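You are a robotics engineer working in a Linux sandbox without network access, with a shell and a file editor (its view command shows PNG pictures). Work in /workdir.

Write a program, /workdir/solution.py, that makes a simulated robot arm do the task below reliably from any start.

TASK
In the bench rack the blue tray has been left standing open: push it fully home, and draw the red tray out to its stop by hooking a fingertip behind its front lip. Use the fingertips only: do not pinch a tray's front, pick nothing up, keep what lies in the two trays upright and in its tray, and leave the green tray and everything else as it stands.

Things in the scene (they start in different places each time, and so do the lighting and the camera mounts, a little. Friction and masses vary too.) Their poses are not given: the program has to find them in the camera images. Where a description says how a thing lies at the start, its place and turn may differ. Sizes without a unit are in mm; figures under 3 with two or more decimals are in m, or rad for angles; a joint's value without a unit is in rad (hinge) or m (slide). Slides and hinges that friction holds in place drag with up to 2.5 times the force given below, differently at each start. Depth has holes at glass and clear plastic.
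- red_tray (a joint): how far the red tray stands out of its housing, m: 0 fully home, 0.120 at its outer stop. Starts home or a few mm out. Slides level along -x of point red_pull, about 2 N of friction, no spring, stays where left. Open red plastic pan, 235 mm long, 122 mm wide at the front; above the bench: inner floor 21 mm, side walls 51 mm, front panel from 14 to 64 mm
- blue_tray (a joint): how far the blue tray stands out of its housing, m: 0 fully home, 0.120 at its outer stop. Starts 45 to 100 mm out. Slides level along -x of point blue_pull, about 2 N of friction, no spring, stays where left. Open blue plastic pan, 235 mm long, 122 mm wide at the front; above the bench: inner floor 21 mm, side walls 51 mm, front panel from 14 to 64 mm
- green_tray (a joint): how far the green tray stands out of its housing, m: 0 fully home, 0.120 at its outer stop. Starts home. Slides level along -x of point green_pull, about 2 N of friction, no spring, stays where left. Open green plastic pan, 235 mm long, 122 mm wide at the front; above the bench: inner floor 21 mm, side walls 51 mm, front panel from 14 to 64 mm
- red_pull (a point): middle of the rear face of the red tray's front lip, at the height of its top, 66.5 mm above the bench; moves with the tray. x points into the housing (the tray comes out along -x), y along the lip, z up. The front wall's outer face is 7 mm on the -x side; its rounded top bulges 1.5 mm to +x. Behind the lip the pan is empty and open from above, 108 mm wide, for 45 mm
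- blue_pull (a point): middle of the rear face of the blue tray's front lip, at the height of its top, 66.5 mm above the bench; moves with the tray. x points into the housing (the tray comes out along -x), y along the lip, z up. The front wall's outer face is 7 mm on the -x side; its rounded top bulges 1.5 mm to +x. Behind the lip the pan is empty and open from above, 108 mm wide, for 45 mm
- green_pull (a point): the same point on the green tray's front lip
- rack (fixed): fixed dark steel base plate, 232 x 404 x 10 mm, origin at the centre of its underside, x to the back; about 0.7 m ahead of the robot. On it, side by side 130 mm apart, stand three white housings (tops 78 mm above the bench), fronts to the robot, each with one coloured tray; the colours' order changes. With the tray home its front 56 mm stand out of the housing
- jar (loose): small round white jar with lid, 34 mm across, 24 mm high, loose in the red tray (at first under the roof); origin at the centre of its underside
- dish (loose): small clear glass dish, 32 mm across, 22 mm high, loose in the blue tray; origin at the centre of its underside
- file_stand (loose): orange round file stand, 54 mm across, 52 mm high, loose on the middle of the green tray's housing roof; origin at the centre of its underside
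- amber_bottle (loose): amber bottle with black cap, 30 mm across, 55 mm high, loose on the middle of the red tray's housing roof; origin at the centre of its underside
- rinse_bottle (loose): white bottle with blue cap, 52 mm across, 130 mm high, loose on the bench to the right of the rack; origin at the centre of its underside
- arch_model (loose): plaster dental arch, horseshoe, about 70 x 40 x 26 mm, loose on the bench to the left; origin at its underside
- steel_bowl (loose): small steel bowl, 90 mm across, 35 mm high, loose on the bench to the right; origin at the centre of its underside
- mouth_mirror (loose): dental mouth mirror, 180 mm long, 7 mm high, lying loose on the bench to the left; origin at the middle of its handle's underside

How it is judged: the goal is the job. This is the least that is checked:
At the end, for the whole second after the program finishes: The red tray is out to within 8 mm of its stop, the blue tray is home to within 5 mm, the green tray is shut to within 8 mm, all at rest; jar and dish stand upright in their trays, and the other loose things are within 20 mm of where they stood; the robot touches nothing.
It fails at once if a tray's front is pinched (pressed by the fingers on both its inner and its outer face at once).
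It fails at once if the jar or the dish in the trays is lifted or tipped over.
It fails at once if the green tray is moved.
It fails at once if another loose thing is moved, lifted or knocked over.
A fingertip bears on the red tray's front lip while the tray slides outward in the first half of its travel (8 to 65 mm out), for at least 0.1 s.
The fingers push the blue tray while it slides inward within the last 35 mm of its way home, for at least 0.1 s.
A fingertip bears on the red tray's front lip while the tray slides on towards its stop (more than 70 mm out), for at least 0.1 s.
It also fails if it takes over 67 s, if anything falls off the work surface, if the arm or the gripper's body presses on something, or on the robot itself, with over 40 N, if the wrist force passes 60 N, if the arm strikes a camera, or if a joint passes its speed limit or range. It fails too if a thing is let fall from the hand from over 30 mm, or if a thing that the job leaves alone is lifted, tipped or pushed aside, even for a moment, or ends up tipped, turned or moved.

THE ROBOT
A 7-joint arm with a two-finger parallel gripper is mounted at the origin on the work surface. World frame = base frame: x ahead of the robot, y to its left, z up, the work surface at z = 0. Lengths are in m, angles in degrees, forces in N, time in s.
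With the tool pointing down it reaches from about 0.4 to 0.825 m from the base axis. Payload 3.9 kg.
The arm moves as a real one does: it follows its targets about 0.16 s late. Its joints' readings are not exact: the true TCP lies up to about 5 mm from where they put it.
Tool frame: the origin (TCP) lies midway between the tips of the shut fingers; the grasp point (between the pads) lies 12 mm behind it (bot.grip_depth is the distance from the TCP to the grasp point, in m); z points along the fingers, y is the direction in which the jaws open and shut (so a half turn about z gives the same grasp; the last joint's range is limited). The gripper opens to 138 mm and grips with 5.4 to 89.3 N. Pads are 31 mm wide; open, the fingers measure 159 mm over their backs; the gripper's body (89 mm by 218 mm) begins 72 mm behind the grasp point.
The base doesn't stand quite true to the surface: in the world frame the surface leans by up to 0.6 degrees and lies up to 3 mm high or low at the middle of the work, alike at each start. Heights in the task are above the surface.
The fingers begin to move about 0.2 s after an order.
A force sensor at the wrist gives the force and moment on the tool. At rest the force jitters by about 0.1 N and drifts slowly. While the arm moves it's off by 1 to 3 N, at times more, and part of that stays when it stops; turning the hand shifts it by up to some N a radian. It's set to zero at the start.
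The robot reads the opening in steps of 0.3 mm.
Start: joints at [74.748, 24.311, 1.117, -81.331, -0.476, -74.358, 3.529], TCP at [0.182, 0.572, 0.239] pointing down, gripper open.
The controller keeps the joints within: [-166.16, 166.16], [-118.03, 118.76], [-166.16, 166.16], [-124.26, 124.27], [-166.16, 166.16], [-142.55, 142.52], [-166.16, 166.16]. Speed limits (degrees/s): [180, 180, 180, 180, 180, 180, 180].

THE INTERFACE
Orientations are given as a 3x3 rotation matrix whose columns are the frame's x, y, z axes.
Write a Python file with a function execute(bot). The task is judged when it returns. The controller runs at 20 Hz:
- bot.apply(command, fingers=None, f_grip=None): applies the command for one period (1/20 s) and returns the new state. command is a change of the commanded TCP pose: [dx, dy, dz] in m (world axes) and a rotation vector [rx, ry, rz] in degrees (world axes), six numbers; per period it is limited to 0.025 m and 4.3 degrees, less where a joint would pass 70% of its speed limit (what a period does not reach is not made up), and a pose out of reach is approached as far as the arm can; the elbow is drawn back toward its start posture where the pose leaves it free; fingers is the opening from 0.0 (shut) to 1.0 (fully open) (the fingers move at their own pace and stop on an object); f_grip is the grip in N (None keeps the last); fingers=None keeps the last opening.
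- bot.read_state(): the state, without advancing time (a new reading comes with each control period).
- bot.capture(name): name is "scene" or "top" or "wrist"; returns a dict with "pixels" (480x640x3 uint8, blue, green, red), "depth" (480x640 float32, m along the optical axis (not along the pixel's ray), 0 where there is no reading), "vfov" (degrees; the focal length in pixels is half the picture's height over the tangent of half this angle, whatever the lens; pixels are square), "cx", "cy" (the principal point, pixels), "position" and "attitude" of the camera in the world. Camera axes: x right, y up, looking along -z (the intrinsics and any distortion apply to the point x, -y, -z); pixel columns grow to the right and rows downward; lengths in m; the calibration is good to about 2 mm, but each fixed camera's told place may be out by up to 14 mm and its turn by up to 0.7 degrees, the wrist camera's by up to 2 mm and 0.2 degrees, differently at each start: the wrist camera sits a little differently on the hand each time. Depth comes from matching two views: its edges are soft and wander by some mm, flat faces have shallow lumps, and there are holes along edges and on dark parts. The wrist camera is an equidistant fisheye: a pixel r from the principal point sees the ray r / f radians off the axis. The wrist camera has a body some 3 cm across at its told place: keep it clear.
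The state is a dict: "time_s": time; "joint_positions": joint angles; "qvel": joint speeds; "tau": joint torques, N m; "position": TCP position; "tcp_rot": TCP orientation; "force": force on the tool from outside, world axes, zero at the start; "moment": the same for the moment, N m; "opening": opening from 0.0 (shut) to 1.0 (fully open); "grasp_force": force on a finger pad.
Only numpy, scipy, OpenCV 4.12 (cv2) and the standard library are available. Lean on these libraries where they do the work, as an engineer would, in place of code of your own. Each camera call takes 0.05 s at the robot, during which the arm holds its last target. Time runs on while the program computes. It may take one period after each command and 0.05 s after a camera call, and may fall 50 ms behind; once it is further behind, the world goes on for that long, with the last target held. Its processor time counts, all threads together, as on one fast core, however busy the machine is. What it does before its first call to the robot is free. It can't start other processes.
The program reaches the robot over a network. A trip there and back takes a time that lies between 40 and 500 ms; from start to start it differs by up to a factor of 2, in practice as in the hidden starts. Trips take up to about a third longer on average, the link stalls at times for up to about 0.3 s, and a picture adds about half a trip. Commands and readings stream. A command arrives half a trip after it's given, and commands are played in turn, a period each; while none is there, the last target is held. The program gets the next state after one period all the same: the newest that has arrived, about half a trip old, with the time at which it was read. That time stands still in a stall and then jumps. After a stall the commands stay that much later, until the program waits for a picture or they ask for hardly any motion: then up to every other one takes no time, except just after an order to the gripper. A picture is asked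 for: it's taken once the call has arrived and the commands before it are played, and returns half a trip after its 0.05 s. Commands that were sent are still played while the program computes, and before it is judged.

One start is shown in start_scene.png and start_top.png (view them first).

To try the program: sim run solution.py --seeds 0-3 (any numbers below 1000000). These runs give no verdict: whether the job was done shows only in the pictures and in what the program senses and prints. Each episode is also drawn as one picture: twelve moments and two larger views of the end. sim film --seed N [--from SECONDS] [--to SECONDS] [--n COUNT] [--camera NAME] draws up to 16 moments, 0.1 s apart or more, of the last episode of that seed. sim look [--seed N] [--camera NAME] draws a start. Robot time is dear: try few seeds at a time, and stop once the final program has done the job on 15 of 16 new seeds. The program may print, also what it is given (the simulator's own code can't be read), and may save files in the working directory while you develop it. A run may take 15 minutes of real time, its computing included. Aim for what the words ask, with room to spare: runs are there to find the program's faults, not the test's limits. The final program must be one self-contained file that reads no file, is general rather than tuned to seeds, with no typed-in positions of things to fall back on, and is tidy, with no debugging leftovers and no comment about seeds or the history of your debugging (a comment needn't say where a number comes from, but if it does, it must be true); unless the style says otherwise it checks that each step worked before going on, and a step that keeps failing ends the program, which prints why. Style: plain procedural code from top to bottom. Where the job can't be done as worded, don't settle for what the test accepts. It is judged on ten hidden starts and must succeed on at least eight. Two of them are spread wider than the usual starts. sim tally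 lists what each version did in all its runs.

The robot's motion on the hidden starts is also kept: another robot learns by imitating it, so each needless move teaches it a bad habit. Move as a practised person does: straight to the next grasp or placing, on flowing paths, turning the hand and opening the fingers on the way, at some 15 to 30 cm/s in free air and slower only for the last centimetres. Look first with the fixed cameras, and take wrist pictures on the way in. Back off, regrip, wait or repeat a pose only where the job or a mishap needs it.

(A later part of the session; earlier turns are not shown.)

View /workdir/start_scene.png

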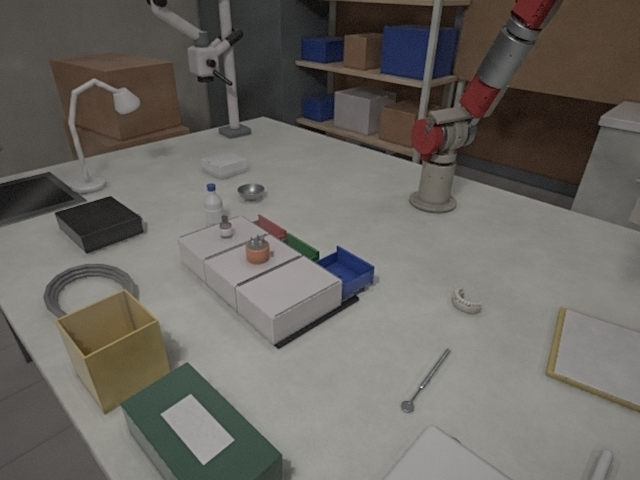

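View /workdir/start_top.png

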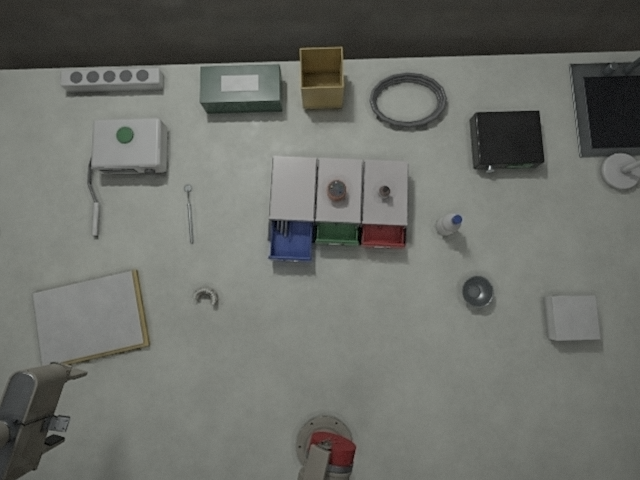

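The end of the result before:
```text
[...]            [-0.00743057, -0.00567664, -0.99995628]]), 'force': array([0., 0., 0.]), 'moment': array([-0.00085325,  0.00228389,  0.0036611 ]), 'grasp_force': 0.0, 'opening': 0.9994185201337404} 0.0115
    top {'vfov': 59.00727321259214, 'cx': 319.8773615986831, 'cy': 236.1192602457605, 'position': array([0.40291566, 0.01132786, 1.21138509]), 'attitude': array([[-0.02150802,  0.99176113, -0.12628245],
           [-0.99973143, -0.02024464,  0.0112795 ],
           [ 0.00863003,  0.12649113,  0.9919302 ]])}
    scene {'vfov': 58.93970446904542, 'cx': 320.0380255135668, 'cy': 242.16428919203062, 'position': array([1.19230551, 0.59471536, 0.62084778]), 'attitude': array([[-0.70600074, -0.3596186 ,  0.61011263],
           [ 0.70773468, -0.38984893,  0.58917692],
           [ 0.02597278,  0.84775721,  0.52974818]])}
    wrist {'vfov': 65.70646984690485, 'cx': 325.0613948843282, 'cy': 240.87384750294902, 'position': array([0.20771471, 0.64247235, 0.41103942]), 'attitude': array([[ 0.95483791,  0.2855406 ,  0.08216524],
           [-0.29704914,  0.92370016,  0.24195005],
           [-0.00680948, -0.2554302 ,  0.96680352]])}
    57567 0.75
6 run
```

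```bash
cd /workdir; cd d; i=0; for k in 23479 67901 85520 49939 54053 57567; do mv p_$k.pkl s$i.pkl; i=$((i+1)); done; cd ..
cat > v.py <<'E'
import numpy as np,cv2,pickle
def cloud(c,fish=False):
    h,w=c['depth'].shape
    f=h/2/np.tan(np.radians(c['vfov'])/2)
    u,v=np.meshgrid((np.arange(w)-c['cx'])/f,(np.arange(h)-c['cy'])/f)
    if fish:
        r=np.hypot(u,v)+1e-9; k=np.tan(r)/r; u=u*k; v=v*k
    d=c['depth']
    return np.stack([u*d,-v*d,-d],-1)@c['attitude'].T+c['position']
def zc(z,lo,hi,ok):
    im=cv2.applyColorMap((np.clip((z-lo)/(hi-lo),0,1)*255).astype(np.uint8),cv2.COLORMAP_TURBO); im[~ok]=0; return im
E
python3 -c "
from v import *
rows=[]
for i in range(6):
    o=pickle.load(open(f'd/s{i}.pkl','rb')); c=o['top']; P=cloud(c)
    a=c['pixels'][130:300,210:450]; b=zc(P[...,2],-.02,.1,c['depth']>0)[130:300,210:450]
    rows.append(cv2.resize(np.hstack([a,b]),None,fx=2,fy=2,interpolation=cv2.INTER_NEAREST))
cv2.imwrite('m.png',np.hstack([np.vstack(rows[:3]),np.vstack(rows[3:])]))
s=o['s'];c=o['wrist']
print(s['tcp_rot'].T@(c['position']-s['position']), s['tcp_rot'].T@c['attitude'])
P=(cloud(c,True)-s['position'])@s['tcp_rot']
cv2.imwrite('m2.png',np.hstack([c['pixels'],zc(P[...,2],-.12,.02,c['depth']>0)]))
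"
```

View /workdir/m.png

View /workdir/m2.png

```text
[ 0.07281574  0.00843212 -0.17943495] [[-5.16070603e-04  9.68698066e-01  2.48241397e-01]
 [ 9.99999221e-01  2.17731121e-04  1.22926509e-03]
 [ 1.13673684e-03  2.48241838e-01 -9.68697423e-01]]
```

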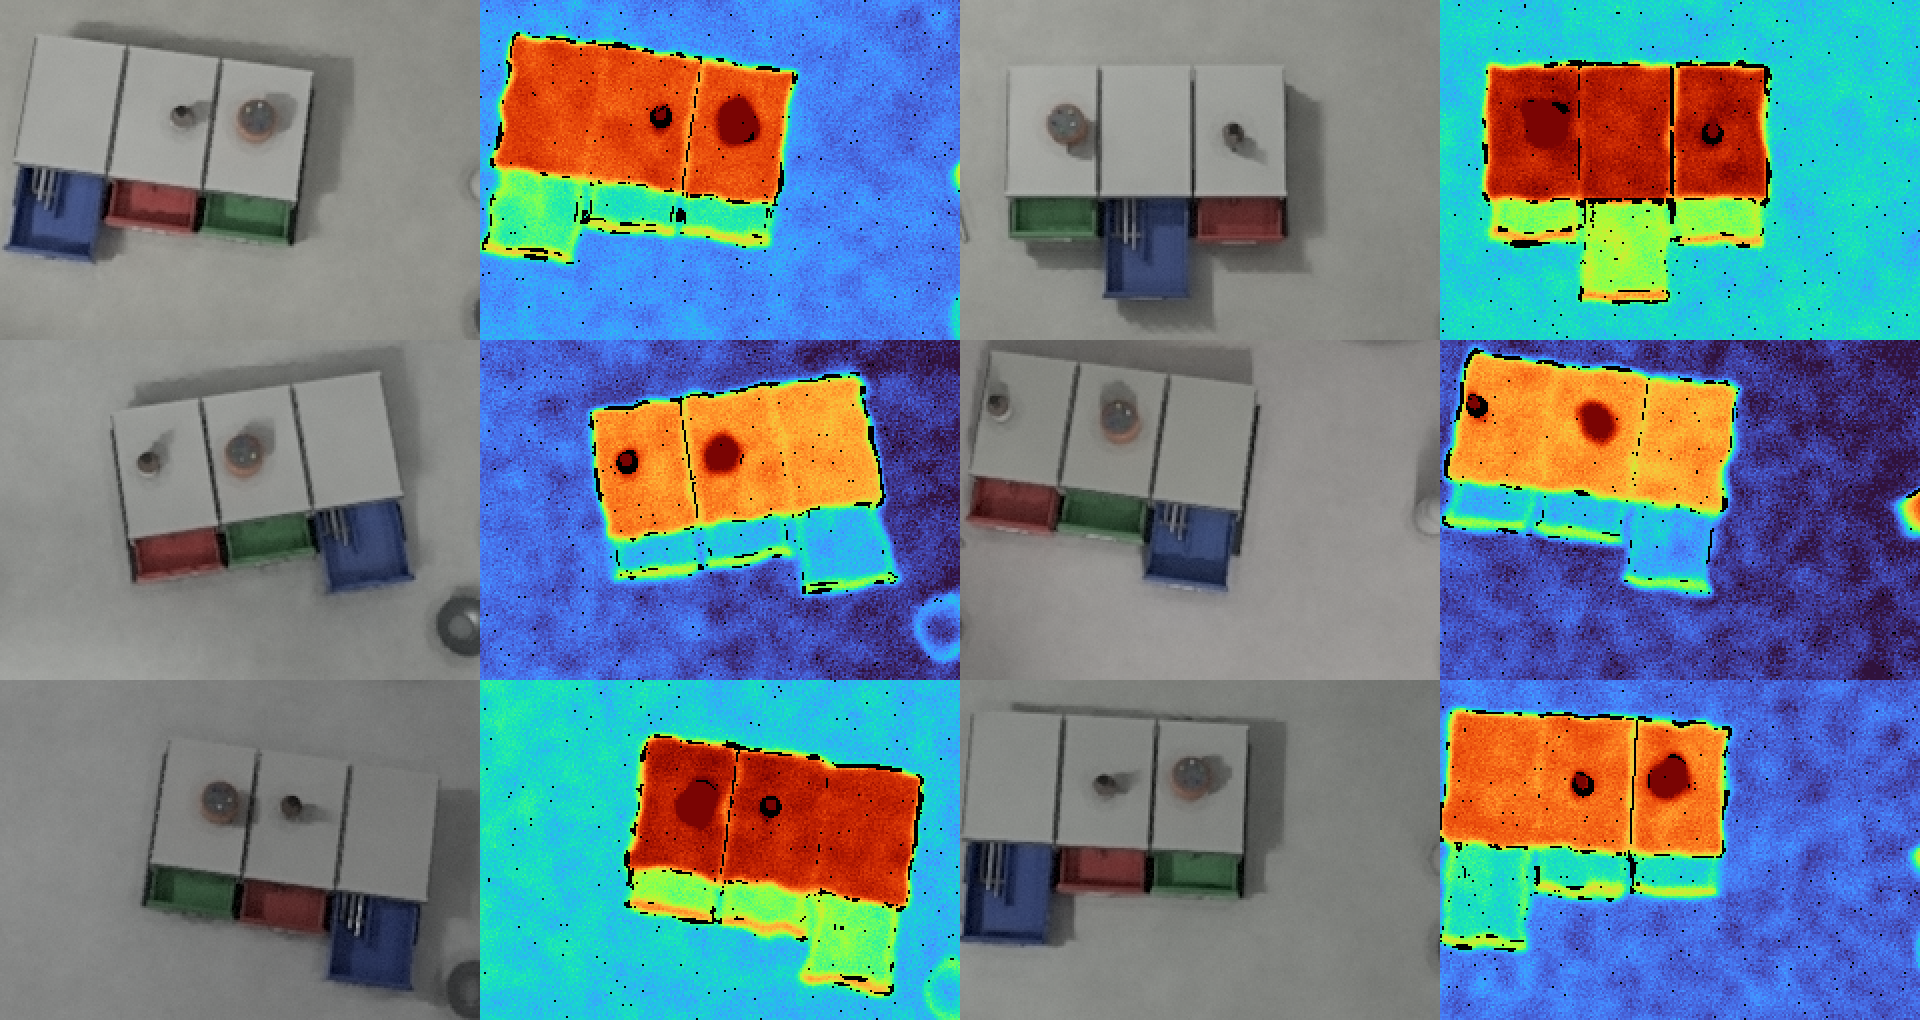

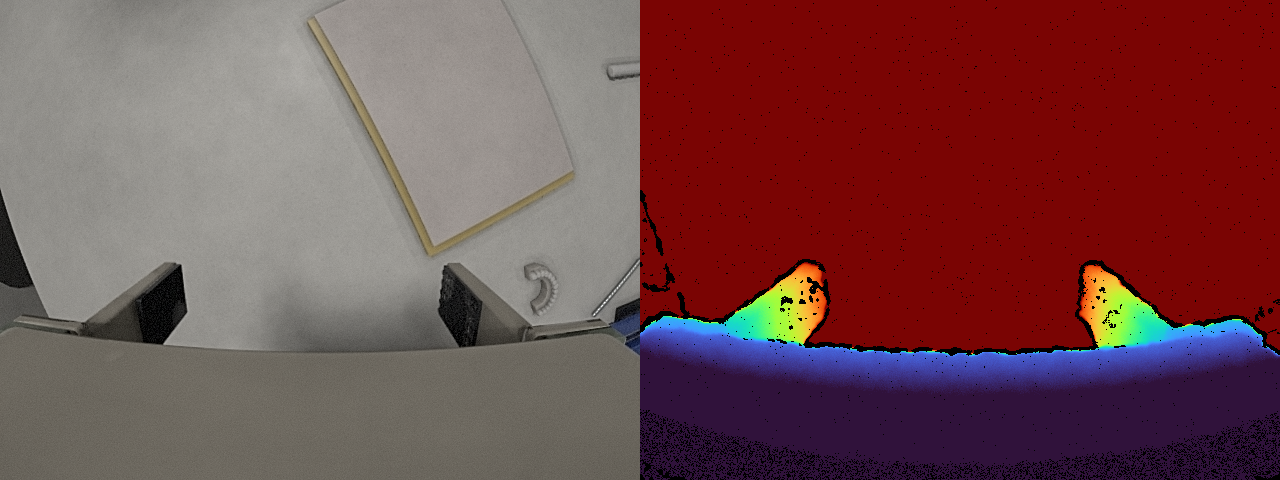

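```bash
cd /workdir; cat > t1.py <<'E'
from v import *
for i in range(6):
    o=pickle.load(open(f'd/s{i}.pkl','rb')); c=o['top']; P=cloud(c)
    ok=(c['depth']>0)&(P[...,0]>.25)&(P[...,0]<1.0)&(abs(P[...,1])<.55)
    Q=P[ok][::7]; k=abs(Q[:,2]-np.median(Q[:,2]))<.02
    for t in (.008,.004,.004):
        A=np.c_[Q[:,:2],np.ones(len(Q))]; w=np.linalg.lstsq(A[k],Q[k,2],rcond=None)[0]; k=abs(A@w-Q[:,2])<t
    H=P[...,2]-P[...,:2]@w[:2]-w[2]
    m=(ok&(abs(H-.078)<.009)).astype(np.uint8)
    m=cv2.morphologyEx(m,cv2.MORPH_OPEN,np.ones((3,3)))
    m=cv2.morphologyEx(m,cv2.MORPH_CLOSE,np.ones((7,7)))
    n,l,st,_=cv2.connectedComponentsWithStats(m)
    j=1+st[1:,4].argmax(); sel=(l==j)&ok&(abs(H-.078)<.009)
    print(i,w.round(4),cv2.minAreaRect((P[sel][:,:2]*1000).astype(np.float32)),np.median(H[sel]))
    hsv=cv2.cvtColor(c['pixels'],cv2.COLOR_BGR2HSV).astype(int)
    for nm,h0 in (('r',0),('g',65),('b',114)):
        k=ok&(abs((hsv[...,0]-h0+90)%180-90)<14)&(hsv[...,1]>80)&(H>.012)&(H<.07)&(P[...,0]<.8)
        print('  ',nm,k.sum(),np.percentile(P[k][:,0],[1,50]).round(3),np.median(P[k][:,1]).round(3),np.percentile(((hsv[k]+[20,0,0])%[180,999,999]-[20,0,0]),[5,50,95],axis=0).T.tolist())
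s=o['s'];c=o['wrist']
P=((cloud(c,True)-s['position'])@s['tcp_rot'])[c['depth']>0]*1000
for z in range(-70,10,5):
    for sg in(1,-1):
        k=(abs(P[:,2]-z)<2.5)&(P[:,1]*sg>50)
        if k.sum()>5: print(z,sg,k.sum(),np.percentile(P[k,0],[2,50,98]).round(1),np.percentile(P[k,1],[2,98]).round(1))
E
python3 t1.py
```

```text
0 [-0.002   0.0105  0.003 ] ((695.1616821289062, 71.17483520507812), (386.460205078125, 185.05401611328125), 80.6954574584961) 0.07723209543981605
   r 894 [0.544 0.583] 0.089 [[0.0, 1.0, 1.349999999999909], [95.65, 134.0, 180.0], [53.0, 110.0, 141.0]]
   g 537 [0.536 0.561] -0.041 [[63.0, 64.0, 65.0], [81.0, 90.0, 113.0], [42.0, 74.0, 111.0]]
   b 1533 [0.51 0.57] 0.218 [[112.0, 113.0, 113.0], [90.60000000000001, 124.0, 172.0], [49.0, 103.0, 134.0]]
1 [-0.0026  0.0187 -0.008 ] ((688.8291015625, -33.77418518066406), (182.31394958496094, 383.7122497558594), 7.5675764083862305) 0.0771455373847078
   r 837 [0.523 0.558] 0.078 [[0.0, 1.0, 2.0], [93.80000000000001, 138.0, 163.0], [56.800000000000004, 94.0, 117.0]]
   g 548 [0.551 0.575] -0.053 [[63.0, 64.0, 65.0], [82.0, 91.0, 117.64999999999998], [36.0, 72.0, 90.0]]
   b 1505 [0.503 0.562] -0.19 [[111.0, 112.0, 113.0], [93.0, 122.0, 148.0], [51.0, 90.0, 111.0]]
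2 [0.004  0.0111 0.0115] ((672.4478759765625, -105.51136779785156), (378.9916687011719, 182.9353485107422), 82.48025512695312) 0.0771749217419695
   r 899 [0.52  0.556] -0.095 [[-1.0, 0.0, 1.0], [95.0, 133.0, 165.0999999999999], [39.0, 77.0, 92.0]]
   g 561 [0.55  0.575] 0.037 [[64.0, 65.0, 66.0], [82.0, 90.0, 117.0], [35.0, 70.0, 82.0]]
   b 1595 [0.443 0.505] -0.226 [[113.0, 113.0, 114.0], [97.0, 139.0, 170.0], [33.0, 71.0, 87.0]]
3 [-0.0025  0.0001  0.0168] ((649.7465209960938, 65.0373764038086), (180.34918212890625, 375.2558898925781), 1.3244034051895142) 0.07638310816131502
   r 910 [0.504 0.536] -0.067 [[0.0, 1.0, 1.0], [96.0, 132.0, 148.0], [49.45, 89.0, 113.0]]
   g 541 [0.514 0.535] 0.197 [[64.0, 64.0, 65.0], [83.0, 91.0, 113.0], [51.0, 81.0, 95.0]]
   b 1719 [0.427 0.487] 0.056 [[112.0, 113.0, 113.0], [91.0, 120.0, 144.0], [45.0, 92.0, 115.0]]
4 [-0.0035  0.0095 -0.0108] ((730.059326171875, 112.53793334960938), (385.56488037109375, 179.23446655273438), 82.82588958740234) 0.07778584658683921
   r 942 [0.596 0.632] 0.259 [[0.0, 1.0, 2.0], [95.0, 134.0, 169.0], [57.050000000000004, 87.0, 117.0]]
   g 472 [0.591 0.617] 0.131 [[63.0, 64.0, 65.0], [83.0, 92.0, 115.0], [46.0, 64.5, 79.0]]
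   b 1347 [0.515 0.573] 0.0 [[111.0, 112.0, 113.0], [92.0, 125.0, 155.0], [56.0, 88.0, 117.0]]
5 [-0.0007  0.009  -0.0037] ((704.9676513671875, 101.60846710205078), (380.0360412597656, 185.3489532470703), 86.57713317871094) 0.07672557136313457
   r 895 [0.556 0.589] 0.107 [[0.0, 1.0, 2.0], [95.0, 136.0, 187.29999999999995], [41.400000000000006, 93.0, 111.0]]
   g 602 [0.553 0.581] -0.026 [[65.0, 66.0, 67.0], [83.0, 93.0, 154.94999999999993], [35.05, 79.0, 95.0]]
   b 1819 [0.49  0.554] 0.236 [[112.0, 113.0, 114.0], [94.9, 130.0, 193.0], [36.0, 89.0, 110.0]]
-70 1 282 [ 5.6 13.5 15.4] [ 59.4 118.9]
-70 -1 279 [ 6.1 12.9 15.9] [-119.2  -61.1]
-65 1 307 [ 2.7 11.1 15.7] [ 63.  110.4]
-65 -1 290 [ 3.9 12.3 15.7] [-121.5  -63.2]
-60 1 328 [-0.6 10.2 15.7] [ 63.  102.9]
-60 -1 319 [ 1.1 10.6 15.8] [-88.8 -67.1]
-55 1 324 [-3.7  8.6 15.5] [67.  87.6]
-55 -1 319 [-1.5  9.8 15.9] [-105.   -64.9]
-50 1 486 [-5.6  6.3 15. ] [ 69.2 107.6]
-50 -1 528 [-4.5  5.9 15.4] [-113.8  -67.9]
-45 1 342 [-7.8  9.4 15.1] [68.6 92.7]
-45 -1 315 [-7.1  5.5 15.5] [-120.9  -67.3]
-40 1 314 [-10.2   7.3  15.2] [68.8 84.2]
-40 -1 311 [-9.6  4.3 15.3] [-81.1 -67.7]
-35 1 285 [-11.1   3.4  14.8] [69.  81.2]
-35 -1 332 [-11.4   6.5  15.2] [-79.3 -67.8]
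-30 1 269 [-12.2   6.   15.6] [69.2 91.1]
-30 -1 308 [-12.9   7.6  15.5] [-79.1 -68. ]
-25 1 261 [-11.3  10.6  15.7] [69.4 81.6]
-25 -1 304 [-13.    5.3  15.5] [-82.6 -67.9]
-20 1 233 [-14.3   6.4  15.5] [69.6 84.7]
-20 -1 242 [-13.2   5.3  15.6] [-81.7 -67.7]
-15 1 211 [-17.7   5.7  15.3] [69.2 79.3]
-15 -1 241 [-16.5   3.   15.6] [-89.8 -67.5]
-10 1 211 [-14.   7.  15.] [69.1 81.7]
-10 -1 200 [-20.7   2.3  15.4] [-84.4 -67.4]
-5 1 97 [-14.7   7.4  14.9] [ 69.4 103.1]
-5 -1 130 [-28.1   5.2  15.1] [-81.8 -67.7]
0 1 46 [-27.   -4.1  13.6] [ 70.9 144.9]
0 -1 52 [-28.3   5.3  14.2] [-102.3  -69.1]
5 1 29 [-30.7 -10.8  12.4] [ 72.5 133.3]
5 -1 37 [-32.8  -3.8  12.7] [-115.8  -70.9]
```

```bash
cd /workdir; cat > probe2.py <<'E'
import numpy as np, pickle, cv2
from scipy.spatial.transform import Rotation as Rot
def cloud(c):
    h,w=c['depth'].shape
    f=h/2/np.tan(np.radians(c['vfov'])/2)
    u,v=np.meshgrid((np.arange(w)-c['cx'])/f,(np.arange(h)-c['cy'])/f)
    d=c['depth']
    return np.stack([u*d,-v*d,-d],-1)@c['attitude'].T+c['position']
def execute(bot):
    s=bot.read_state(); c=bot.capture('top'); P=cloud(c)
    o={'top':c,'w':[],'log':[]}
    ok=(c['depth']>0)&(P[...,0]>.25)&(P[...,0]<1.0)&(abs(P[...,1])<.55)
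    Q=P[ok][::7]; k=abs(Q[:,2]-np.median(Q[:,2]))<.02
    for t in (.008,.004,.004):
        A=np.c_[Q[:,:2],np.ones(len(Q))]; w=np.linalg.lstsq(A[k],Q[k,2],rcond=None)[0]; k=abs(A@w-Q[:,2])<t
    H=P[...,2]-P[...,:2]@w[:2]-w[2]
    m=(ok&(abs(H-.078)<.009)).astype(np.uint8)
    m=cv2.morphologyEx(m,cv2.MORPH_OPEN,np.ones((3,3)))
    m=cv2.morphologyEx(m,cv2.MORPH_CLOSE,np.ones((7,7)))
    n,l,st,_=cv2.connectedComponentsWithStats(m)
    j=1+st[1:,4].argmax(); sel=(l==j)&ok&(abs(H-.078)<.009)
    ce,_,a=cv2.minAreaRect((P[sel][:,:2]).astype(np.float32)); a=np.radians((a+45)%90-45)
    ex=np.array([np.cos(a),np.sin(a),0]); ey=np.array([-np.sin(a),np.cos(a),0]); O=np.array([*ce,0])
    hsv=cv2.cvtColor(c['pixels'],cv2.COLOR_BGR2HSV).astype(int); T={}
    for nm,h0 in (('r',0),('b',114)):
        k=ok&(abs((hsv[...,0]-h0+90)%180-90)<14)&(hsv[...,1]>80)&(H>.012)&(H<.07)&(P[...,0]<.8)
        T[nm]=O+ex*np.percentile((P[k]-O)@ex,2)+ey*.13*np.round(np.median((P[k]-O)@ey)/.13)
    print(T,np.degrees(a)); o['T']=T;o['a']=a;o['O']=O
    R=np.stack([ex,-ey,[0,0,-1]],1)
    cur=[s['position'].copy(),s['tcp_rot'].copy()]
    def go(p,t,hold=0):
        cy=lambda p:np.array([np.hypot(p[0],p[1]),np.arctan2(p[1],p[0]),p[2]])
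        a0,a1=cy(cur[0]),cy(p); rv=Rot.from_matrix(R@cur[1].T).as_rotvec(degrees=True); n=int(t*20); u0=0
        for i in range(1,n+1+hold):
            x=min(i/n,1); u=x**3*(10-15*x+6*x*x); q=a0+(a1-a0)*u; q=np.array([q[0]*np.cos(q[1]),q[0]*np.sin(q[1]),q[2]])
            s=bot.apply(np.r_[q-cur[0],rv*(u-u0)],fingers=0.,f_grip=20); u0=u; cur[0]=q; o['log'].append((q,s))
        cur[1]=R
    def pic():
        c=bot.capture('wrist'); o['w'].append((c,bot.read_state(),cur[0]))
    z=np.array([0,0,1.])
    go(T['b']-ex*.035+z*.13,3); pic(); go(cur[0],.05,15); pic()
    go(T['r']+ex*.03+z*.11,2); pic(); go(cur[0],.05,15); pic()
    go(np.array([.42,0,.12]),1.5); go(np.array([.30,0,.05]),2,15)
    print(bot.read_state())
    pickle.dump(o,open('d/q_%d.pkl'%int(c['pixels'].sum()%100000),'wb'))
E
sim run probe2.py --seeds 0-1; ls d
```

```text
seed 0: ran (13.28 s)
  peaks (forces smoothed over 0.04 s; joint_speed as a share of its limit): {'wrist_N': 1.53, 'joint_speed': 0.68}
  printed:
    {'r': array([0.54997807, 0.09496137, 0.        ]), 'b': array([0.51607881, 0.23224857, 0.        ])} -9.304542541503906
    {'time_s': 11.8833, 'joint_positions': array([  52.15780198,   66.52027296,  -91.18560235, -124.2963122 ,
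             68.96654123,  -78.17382509,  -60.04801263]), 'qvel': array([-0.75876308,  0.27991917, -0.21428181, -0.12795322, -0.00651972,
           -1.41359956, -0.09997538]), 'tau': array([ -2.48200492, -18.63572119, -14.6729793 ,  -0.70985182,
             0.0909696 ,  -0.61232707,  -0.08918043]), 'position': array([ 0.30697658, -0.00137358,  0.05904834]), 'tcp_rot': array([[ 9.84660740e-01, -1.74026822e-01, -1.25655065e-02],
           [-1.74044535e-01, -9.84737730e-01, -3.21763346e-04],
           [-1.23177329e-02,  2.50378548e-03, -9.99920999e-01]]), 'force': array([ 2.99288869, -3.74398545, -0.54024173]), 'moment': array([-0.11803107, -0.11599038, -0.03621411]), 'grasp_force': 0.0, 'opening': 0.003997674080534961}
seed 1: ran (13.29 s)
  peaks (forces smoothed over 0.04 s; joint_speed as a share of its limit): {'wrist_N': 2.08, 'joint_speed': 0.69}
  printed:
    {'r': array([0.5271482 , 0.07588831, 0.        ]), 'b': array([ 0.506701  , -0.18911258,  0.        ])} 7.5675644874572745
    {'time_s': 11.8583, 'joint_positions': array([  60.24894657,   66.06683929,  -92.44354396, -124.25649546,
             67.18109   ,  -79.01108973,  -68.61616022]), 'qvel': array([ 0.73495022,  0.10827861, -0.03545577,  0.02074495,  0.07145935,
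           -0.12285539, -0.02774969]), 'tau': array([  1.20996599, -18.44103882, -14.52030946,  -0.69009254,
             0.0325685 ,  -0.66050478,  -0.10539677]), 'position': array([0.29669827, 0.03748248, 0.06823788]), 'tcp_rot': array([[ 0.99323649,  0.11346223, -0.02464943],
           [ 0.11333228, -0.99353515, -0.00661111],
           [-0.02524019,  0.00377282, -0.9996743 ]]), 'force': array([-2.64326695, -0.01277845, -0.14396093]), 'moment': array([ 0.01753435, -0.03221157, -0.01256761]), 'grasp_force': 0.0, 'opening': 0.003997674080534961}
seed 0 drawn, picture: /workdir/pics/film_8_0.png
seed 1 drawn, picture: /workdir/pics/film_8_1.png
2 run
q_23479.pkl
q_67901.pkl
s0.pkl
s1.pkl
s2.pkl
s3.pkl
s4.pkl
s5.pkl
```

```bash
cd /workdir; mv d/q_23479.pkl d/q0.pkl; mv d/q_67901.pkl d/q1.pkl; python3 -c "
from v import *
from scipy.spatial.transform import Rotation as Rot
np.set_printoptions(suppress=True,linewidth=200,precision=1)
rows=[]
for i in range(2):
    o=pickle.load(open(f'd/q{i}.pkl','rb'))
    for j in (0,3):
        c=o['w'][j][0];P=cloud(c,True)
        rows.append(np.vstack([c['pixels'],zc(P[...,2],-.01,.1,c['depth']>0)]))
    for c,s,q in o['w']: print(s['time_s'],(s['position']-q)*1000,c['position']*1000)
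    for q,s in o['log'][::6]: print('%.2f'%s['time_s'],q*1000,(s['position']-q)*1000,s['joint_positions'],s['force'],s['tcp_rot'][:2,2]*57)
cv2.imwrite('m.png',np.hstack(rows[:2]));cv2.imwrite('m2.png',np.hstack(rows[2:]))
"
```

View /workdir/m.png

View /workdir/m2.png

View /workdir/pics/film_8_0.png

```text
3.3833 [ 4.6 -2.9  3.9] [555.5 216.5 314.5]
4.3917 [ 5.1 -2.7  6.3] [555.3 216.3 315.9]
6.5917 [ 4.9 -2.1  6.3] [653.   67.8 296. ]
7.6333 [ 7.  -2.4  6.1] [655.2  68.5 295.1]
0.19 [176.7 574.5 232.2] [ 0.  0. -0.] [ 74.8  24.9   1.5 -81.4  -0.3 -74.2   3.5] [0.  0.3 0.1] [-0.4 -0.3]
0.48 [182.6 571.7 230.9] [-5.8  3.3  1.6] [ 74.8  24.9   1.5 -81.3  -0.3 -74.2   3.5] [ 0.1  0.  -0.6] [-0.4 -0.2]
0.79 [208.2 558.9 224.9] [-23.1  13.    9.5] [ 74.5  24.7   0.9 -81.3  -0.3 -74.1   3.9] [-0.4  0.6 -0.7] [-0.1 -0.1]
1.10 [256.  530.6 213.2] [-39.8  25.7  18. ] [ 72.5  24.4  -0.8 -82.4   0.3 -73.1   5.6] [ 0.1  0.5 -0.4] [0.1 0.1]
1.40 [317.4 484.1 196.8] [-52.6  41.8  22.8] [ 69.   24.4  -3.7 -84.3   1.5 -71.2   8.8] [ 0.9  1.5 -0.7] [0.2 0.1]
1.68 [378.4 422.4 177.9] [-57.5  60.9  28.9] [ 64.6  24.4  -7.  -86.6   2.9 -68.8  12.8] [ 1.5 -0.5 -0.3] [0.3 0.2]
2.00 [427.1 355.4 159.5] [-40.5  61.4  27.8] [ 58.4  24.8 -11.1 -89.5   4.8 -65.7  18.3] [ 2.8 -1.2 -0.1] [0.5 0.2]
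2.31 [458.6 296.7 144.5] [-23.   51.6  24.1] [ 52.4  25.3 -14.4 -92.2   6.5 -62.8  23.3] [ 3.2 -1.4  0.6] [0.6 0.1]
2.59 [474.9 257.1 134.7] [-8.3 32.9 18.6] [ 47.2  25.9 -16.4 -94.2   7.7 -60.6  27.2] [ 2.8 -3.1 -0.4] [ 0.5 -0.1]
2.88 [480.8 240.  130.5] [-0.8 14.8 11.2] [ 44.   26.3 -17.1 -95.6   8.2 -59.1  30.1] [ 3.6 -4.1 -0.3] [ 0.4 -0.3]
3.43 [481.5 237.9 130. ] [ 4.5 -2.9  3.5] [ 40.9  26.3 -15.7 -96.7   7.5 -58.2  32.5] [ 3.1 -3.6 -0.3] [ 0.1 -0.6]
3.73 [481.5 237.9 130. ] [ 4.5 -1.7  5.5] [ 40.6  26.  -15.1 -96.8   7.1 -58.1  32.8] [ 2.9 -3.7 -0.4] [ 0.3 -0.4]
4.03 [481.5 237.9 130. ] [3.6 0.5 6.3] [ 40.   25.6 -13.8 -97.    6.4 -58.1  33.4] [ 2.9 -3.  -0.1] [ 0.4 -0.4]
4.52 [482.  237.4 129.9] [ 4.7 -2.4  6.4] [ 38.5  25.2 -12.3 -97.3   5.5 -58.   34.1] [ 3.2 -3.5 -0.5] [ 0.4 -0.4]
4.85 [490.7 227.9 128.4] [-2.9  6.2  7.7] [ 37.9  25.1 -11.6 -97.4   5.2 -57.9  34.3] [ 3.2 -3.6 -0.4] [ 0.4 -0.4]
5.15 [512.4 201.7 124.5] [-17.3  18.8  10.6] [ 35.5  25.2 -10.7 -97.3   4.8 -57.9  33. ] [ 2.1 -3.7 -0.9] [ 0.2 -0.4]
5.44 [540.2 162.6 119.1] [-20.7  31.9  11.7] [ 31.3  26.4  -9.9 -95.9   4.6 -58.   29.7] [ 3.  -3.4  0.1] [ 0.3 -0.4]
5.75 [563.6 122.8 114. ] [-15.2  31.2  10.7] [ 25.7  28.1  -9.1 -94.1   4.5 -58.   25. ] [ 3.5 -3.9  0.1] [ 0.4 -0.4]
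6.05 [576.5  96.9 110.8] [-5.6 18.6  9. ] [ 20.7  29.4  -8.3 -92.6   4.2 -58.   21. ] [ 3.3 -3.7 -0.1] [ 0.4 -0.4]
6.33 [579.6  90.1 110. ] [ 2.8 -0.9  7.1] [ 17.3  30.1  -7.6 -91.7   3.9 -58.2  18.9] [ 3.1 -3.9 -0. ] [ 0.4 -0.4]
6.84 [579.6  90.1 110. ] [4.6 1.  6.2] [ 16.9  30.2  -6.7 -91.6   3.5 -58.2  18.5] [ 3.3 -3.7 -0.2] [ 0.4 -0.4]
7.13 [579.6  90.1 110. ] [ 5.4 -1.5  5.7] [ 16.3  30.2  -6.2 -91.6   3.1 -58.2  18.8] [ 3.  -3.4 -0.2] [ 0.3 -0.4]
7.68 [579.5  90.1 110. ] [ 6.5 -2.5  6.1] [ 15.5  30.   -5.3 -91.7   2.6 -58.1  19.3] [ 3.2 -3.5 -0.3] [ 0.4 -0.4]
7.97 [566.4  80.3 110.9] [17.6  6.7  5.5] [ 15.4  29.8  -5.1 -92.    2.5 -58.   19.4] [ 3.5 -3.4 -0.4] [ 0.4 -0.4]
8.26 [521.4  50.3 113.8] [48.9 27.4  3.5] [ 14.8  28.2  -5.  -94.5   2.4 -56.9  18.7] [ 4.4 -3.6 -0.3] [ 0.5 -0.3]
8.57 [463.2  18.7 117.4] [59.6 28.7  3.6] [  13.5   23.2   -5.9 -102.1    2.4  -54.3   16. ] [ 3.7 -3.9 -1. ] [ 0.5 -0.4]
8.88 [425.9   2.3 119.6] [38.2 14.4  5.5] [  12.5   17.5   -7.5 -110.1    2.4  -52.4   13.3] [ 1.6 -4.  -0.4] [ 0.2 -0.4]
9.17 [420.   0. 120.] [11.1  1.1  6.9] [  12.1   14.2   -8.6 -114.6    2.2  -51.1   11.9] [ 3.  -3.9 -0.3] [ 0.3 -0.3]
9.45 [415.1   0.  117.2] [10.1 -2.1  9.2] [  12.1   13.7   -8.9 -115.4    2.2  -50.8   11.7] [ 3.4 -3.5 -0.2] [ 0.4 -0.4]
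9.77 [396.3   0.  106.2] [23.9 -3.4 17.1] [  12.1   13.4   -9.1 -116.3    2.2  -50.1   11.7] [ 3.4 -3.7  0.1] [ 0.4 -0.4]
10.07 [365.6   0.   88.3] [35.5 -3.2 24.1] [  13.    12.5   -9.6 -119.5    2.2  -47.8   11.8] [ 3.5 -3.  -0.1] [ 0.4 -0.4]
10.38 [333.    0.   69.3] [38.3 -3.3 27.2] [  20.5   12.5  -17.6 -123.5    5.   -44.1    9.4] [ 3.7 -4.   0.4] [ 0.6 -0.3]
10.65 [309.5   0.   55.5] [29.4 -2.3 20.5] [  43.    21.   -45.2 -124.2   22.3  -42.9   -7.3] [ 3.9 -4.1  0.2] [-0.   0.2]
10.95 [300.5   0.   50.3] [ 5.9 -4.2 11. ] [  54.9   45.2  -74.8 -124.2   53.7  -57.8  -41.2] [ 3.1 -4.1 -0.9] [-1.6  0.2]
11.28 [300.   0.  50.] [ 7.5 -7.   9.4] [  51.9   64.7  -89.9 -124.2   68.   -76.   -58.9] [ 2.6 -4.1  0.3] [-0.7 -0.3]
11.57 [300.   0.  50.] [ 8.6 -5.   9.5] [  51.9   66.3  -91.1 -124.2   68.9  -77.7  -60. ] [ 3.5 -3.6 -0.3] [-0.5 -0.3]
11.88 [300.   0.  50.] [ 7.  -1.4  9. ] [  52.2   66.5  -91.2 -124.3   69.   -78.2  -60. ] [ 3.  -3.7 -0.5] [-0.7 -0. ]
3.3833 [-12.7  38.6  11.8] [ 530.9 -154.2  321.7]
4.4083 [-12.3  38.6  11.4] [ 531.2 -153.5  320.9]
6.6167 [-12.6  37.9  11.5] [615.3 118.1 301.4]
7.6 [-11.6  38.9  10.8] [616.7 120.4 300.5]
0.18 [176.8 574.5 232.2] [0.  0.1 0.1] [ 74.8  24.8   1.5 -81.4  -0.3 -74.2   3.5] [0.2 0.6 0.2] [-0.4 -0.3]
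0.49 [188.9 569.3 230.8] [-12.1   5.6   1.6] [ 74.8  24.9   1.5 -81.3  -0.3 -74.2   3.5] [ 0.1  0.3 -0.5] [-0.4 -0.3]
0.79 [241.  543.5 224.9] [-42.7  24.1  11.3] [ 73.5  24.6   0.6 -81.3  -0.3 -74.1   2.7] [-0.8  0.6 -0.2] [0. 0.]
1.08 [333.3 479.7 213.2] [-77.1  57.3  17.8] [ 68.6  24.3  -1.4 -82.7   0.5 -72.9   0.2] [-1.4  1.2  0.3] [0.1 0.1]
1.39 [437.  365.3 196.8] [-82.8 100.5  21.8] [ 59.4  24.2  -4.9 -84.9   2.  -70.7  -4.7] [ 0.4  1.5 -0.4] [0.2 0.1]
1.68 [511.4 209.9 177.9] [-64.  147.4  25.9] [ 48.3  24.1  -8.9 -87.7   3.7 -68.2  -9.8] [-0.6  0.6 -0.2] [0.4 0. ]
1.98 [534.3  48.7 159.5] [-27.5 176.9  28.6] [ 36.9  23.7 -13.  -91.3   5.4 -65.2 -14.2] [-1.1  0.3  0.1] [ 0.5 -0.1]
2.28 [516.9 -80.2 144.5] [  7.7 158.9  27.2] [ 24.7  22.9 -16.9 -95.8   7.1 -61.8 -19.6] [-0.2  0.3  0.7] [ 0.6 -0.2]
2.58 [ 489.4 -158.5  134.7] [ 16.2 108.1  22.5] [ 13.2  22.1 -19.7 -99.9   8.2 -58.8 -25.1] [-1.7  0.4 -0.5] [ 0.6 -0.3]
2.88 [ 474.1 -189.9  130.5] [ 3.2 63.3 17.2] [   5.2   21.5  -20.8 -102.6    8.7  -56.8  -28.6] [-3.1 -0.1 -0.1] [ 0.6 -0.4]
3.43 [ 472.  -193.7  130. ] [-12.6  38.8  11.6] [   0.4   20.8  -19.4 -104.3    8.1  -55.8  -29.5] [-2.7  0.3 -0.1] [ 0.4 -0.2]
3.73 [ 472.  -193.7  130. ] [-11.3  41.9  11.4] [   0.3   20.6  -18.7 -104.5    7.7  -55.7  -29.1] [-2.6  0.3 -0.5] [ 0.5 -0.2]
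4.03 [ 472.  -193.7  130. ] [-12.   39.8  11.4] [  -0.9   20.3  -17.3 -104.7    7.1  -55.6  -28.5] [-2.7  0.3 -0.3] [ 0.5 -0.3]
4.55 [ 472.6 -192.9  129.9] [-12.9  37.8  11.4] [  -2.4   19.9  -15.6 -105.     6.2  -55.5  -27.8] [-2.7  0.5 -0.3] [ 0.5 -0.3]
4.83 [ 483.6 -175.2  128.4] [-22.6  22.1  12.7] [  -2.8   19.8  -14.8 -105.     5.9  -55.4  -27.2] [-2.7  0.2  0. ] [ 0.5 -0.3]
5.16 [ 509.2 -126.3  124.5] [-40.3  -9.6  15.1] [  -1.9   19.8  -13.2 -104.9    5.2  -55.4  -23.6] [-4.4 -1.7 -0. ] [ 0.3 -0.3]
5.46 [536.2 -53.1 119.1] [-38.8 -28.8  16.8] [   2.8   21.1  -10.7 -103.4    4.5  -55.4  -16.5] [-2.7 -0.6 -0.3] [ 0.5 -0.2]
5.76 [551.8  20.6 114. ] [-27.4 -28.5  16.5] [   9.1   22.9   -8.3 -101.2    3.6  -55.5   -7.4] [-2.8  0.6 -0.6] [ 0.6 -0.2]
6.05 [556.4  67.6 110.8] [-18.6  -0.   14.9] [ 15.4  24.6  -6.3 -99.2   3.  -55.9   0.5] [-2.3  2.   0.4] [ 0.6 -0.1]
6.35 [556.9  79.8 110. ] [-14.2  29.   12.8] [ 18.7  25.7  -5.2 -97.7   2.3 -56.2   5.4] [-2.9  0.6 -0.6] [ 0.6 -0.2]
6.87 [556.9  79.8 110. ] [-12.4  38.7  11.3] [ 19.3  26.1  -4.7 -97.2   2.  -56.4   6.8] [-2.3  0.3 -0.2] [ 0.5 -0.3]
7.15 [556.9  79.8 110. ] [-12.2  39.6  11.1] [ 19.2  26.1  -4.4 -97.2   1.9 -56.4   6.9] [-2.4  0.3 -0. ] [ 0.5 -0.3]
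7.67 [556.8  79.8 110. ] [-11.5  39.   10.8] [ 18.8  26.1  -4.  -97.2   1.6 -56.4   7.1] [-2.6  0.1 -0.1] [ 0.4 -0.3]
7.96 [545.6  71.4 110.9] [-0.1 47.2  9.9] [ 18.7  26.1  -3.9 -97.2   1.6 -56.4   7.1] [-2.3  0.3 -0.6] [ 0.4 -0.3]
8.28 [506.9  45.1 113.8] [21.9 63.9  8.6] [  18.2   24.2   -3.9 -100.1    1.6  -55.3    6.3] [-2.6  1.  -0.2] [ 0.6 -0.2]
8.57 [457.   17.  117.4] [33.4 65.   8.8] [  17.6   20.    -5.1 -106.     1.6  -53.6    4.4] [-2.4  0.6 -0.7] [ 0.5 -0.4]
8.87 [425.1   2.1 119.6] [16.  53.  10.6] [  17.1   14.9   -6.5 -112.8    1.6  -52.2    2.4] [-3.9 -0.5  0.3] [ 0.3 -0.4]
9.17 [420.   0. 120.] [-7.4 41.3 11.7] [  17.1   11.9   -7.6 -116.7    1.6  -51.2    1.5] [-3.1 -0.1 -0.1] [ 0.4 -0.3]
9.46 [415.1   0.  117.2] [-7.3 38.7 14.1] [  17.1   11.4   -7.8 -117.3    1.6  -50.9    1.3] [-2.5  0.5 -0.4] [ 0.5 -0.2]
9.77 [396.3   0.  106.2] [ 5.2 38.6 21.4] [  17.4   11.1   -8.  -118.4    1.6  -50.2    1.4] [-2.3  0.3  0.4] [ 0.5 -0.2]
10.07 [365.6   0.   88.3] [16.2 38.  27.9] [  19.2   10.3   -9.2 -121.7    1.6  -47.8    1.8] [-1.8 -0.  -0.1] [ 0.5 -0.4]
10.37 [333.    0.   69.3] [17.5 38.1 29.5] [  37.1   12.9  -28.6 -124.     8.9  -44.5   -4.1] [-2.2 -0.1  0.3] [0.5 0.1]
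10.67 [309.5   0.   55.5] [ 3.5 38.1 21.2] [  61.2   29.7  -62.3 -124.2   36.4  -48.2  -31.4] [-2.6  2.  -0.7] [-1.   0.2]
10.97 [300.5   0.   50.3] [-5.9 33.3 18.9] [  61.5   59.4  -87.6 -124.2   63.   -72.4  -63.2] [-2.5  0.9  0.2] [-2.  -0.4]
11.27 [300.   0.  50.] [-3.  35.6 18.6] [  60.    65.5  -92.1 -124.2   66.9  -78.6  -68.4] [-2.6  0.3 -0.2] [-1.4 -0.3]
11.57 [300.   0.  50.] [-3.1 36.6 18.4] [  60.1   66.   -92.4 -124.3   67.2  -79.   -68.6] [-2.4 -0.  -0.2] [-1.4 -0.3]
11.86 [300.   0.  50.] [-3.3 37.5 18.2] [  60.2   66.1  -92.4 -124.3   67.2  -79.   -68.6] [-2.6 -0.  -0.1] [-1.4 -0.4]
```

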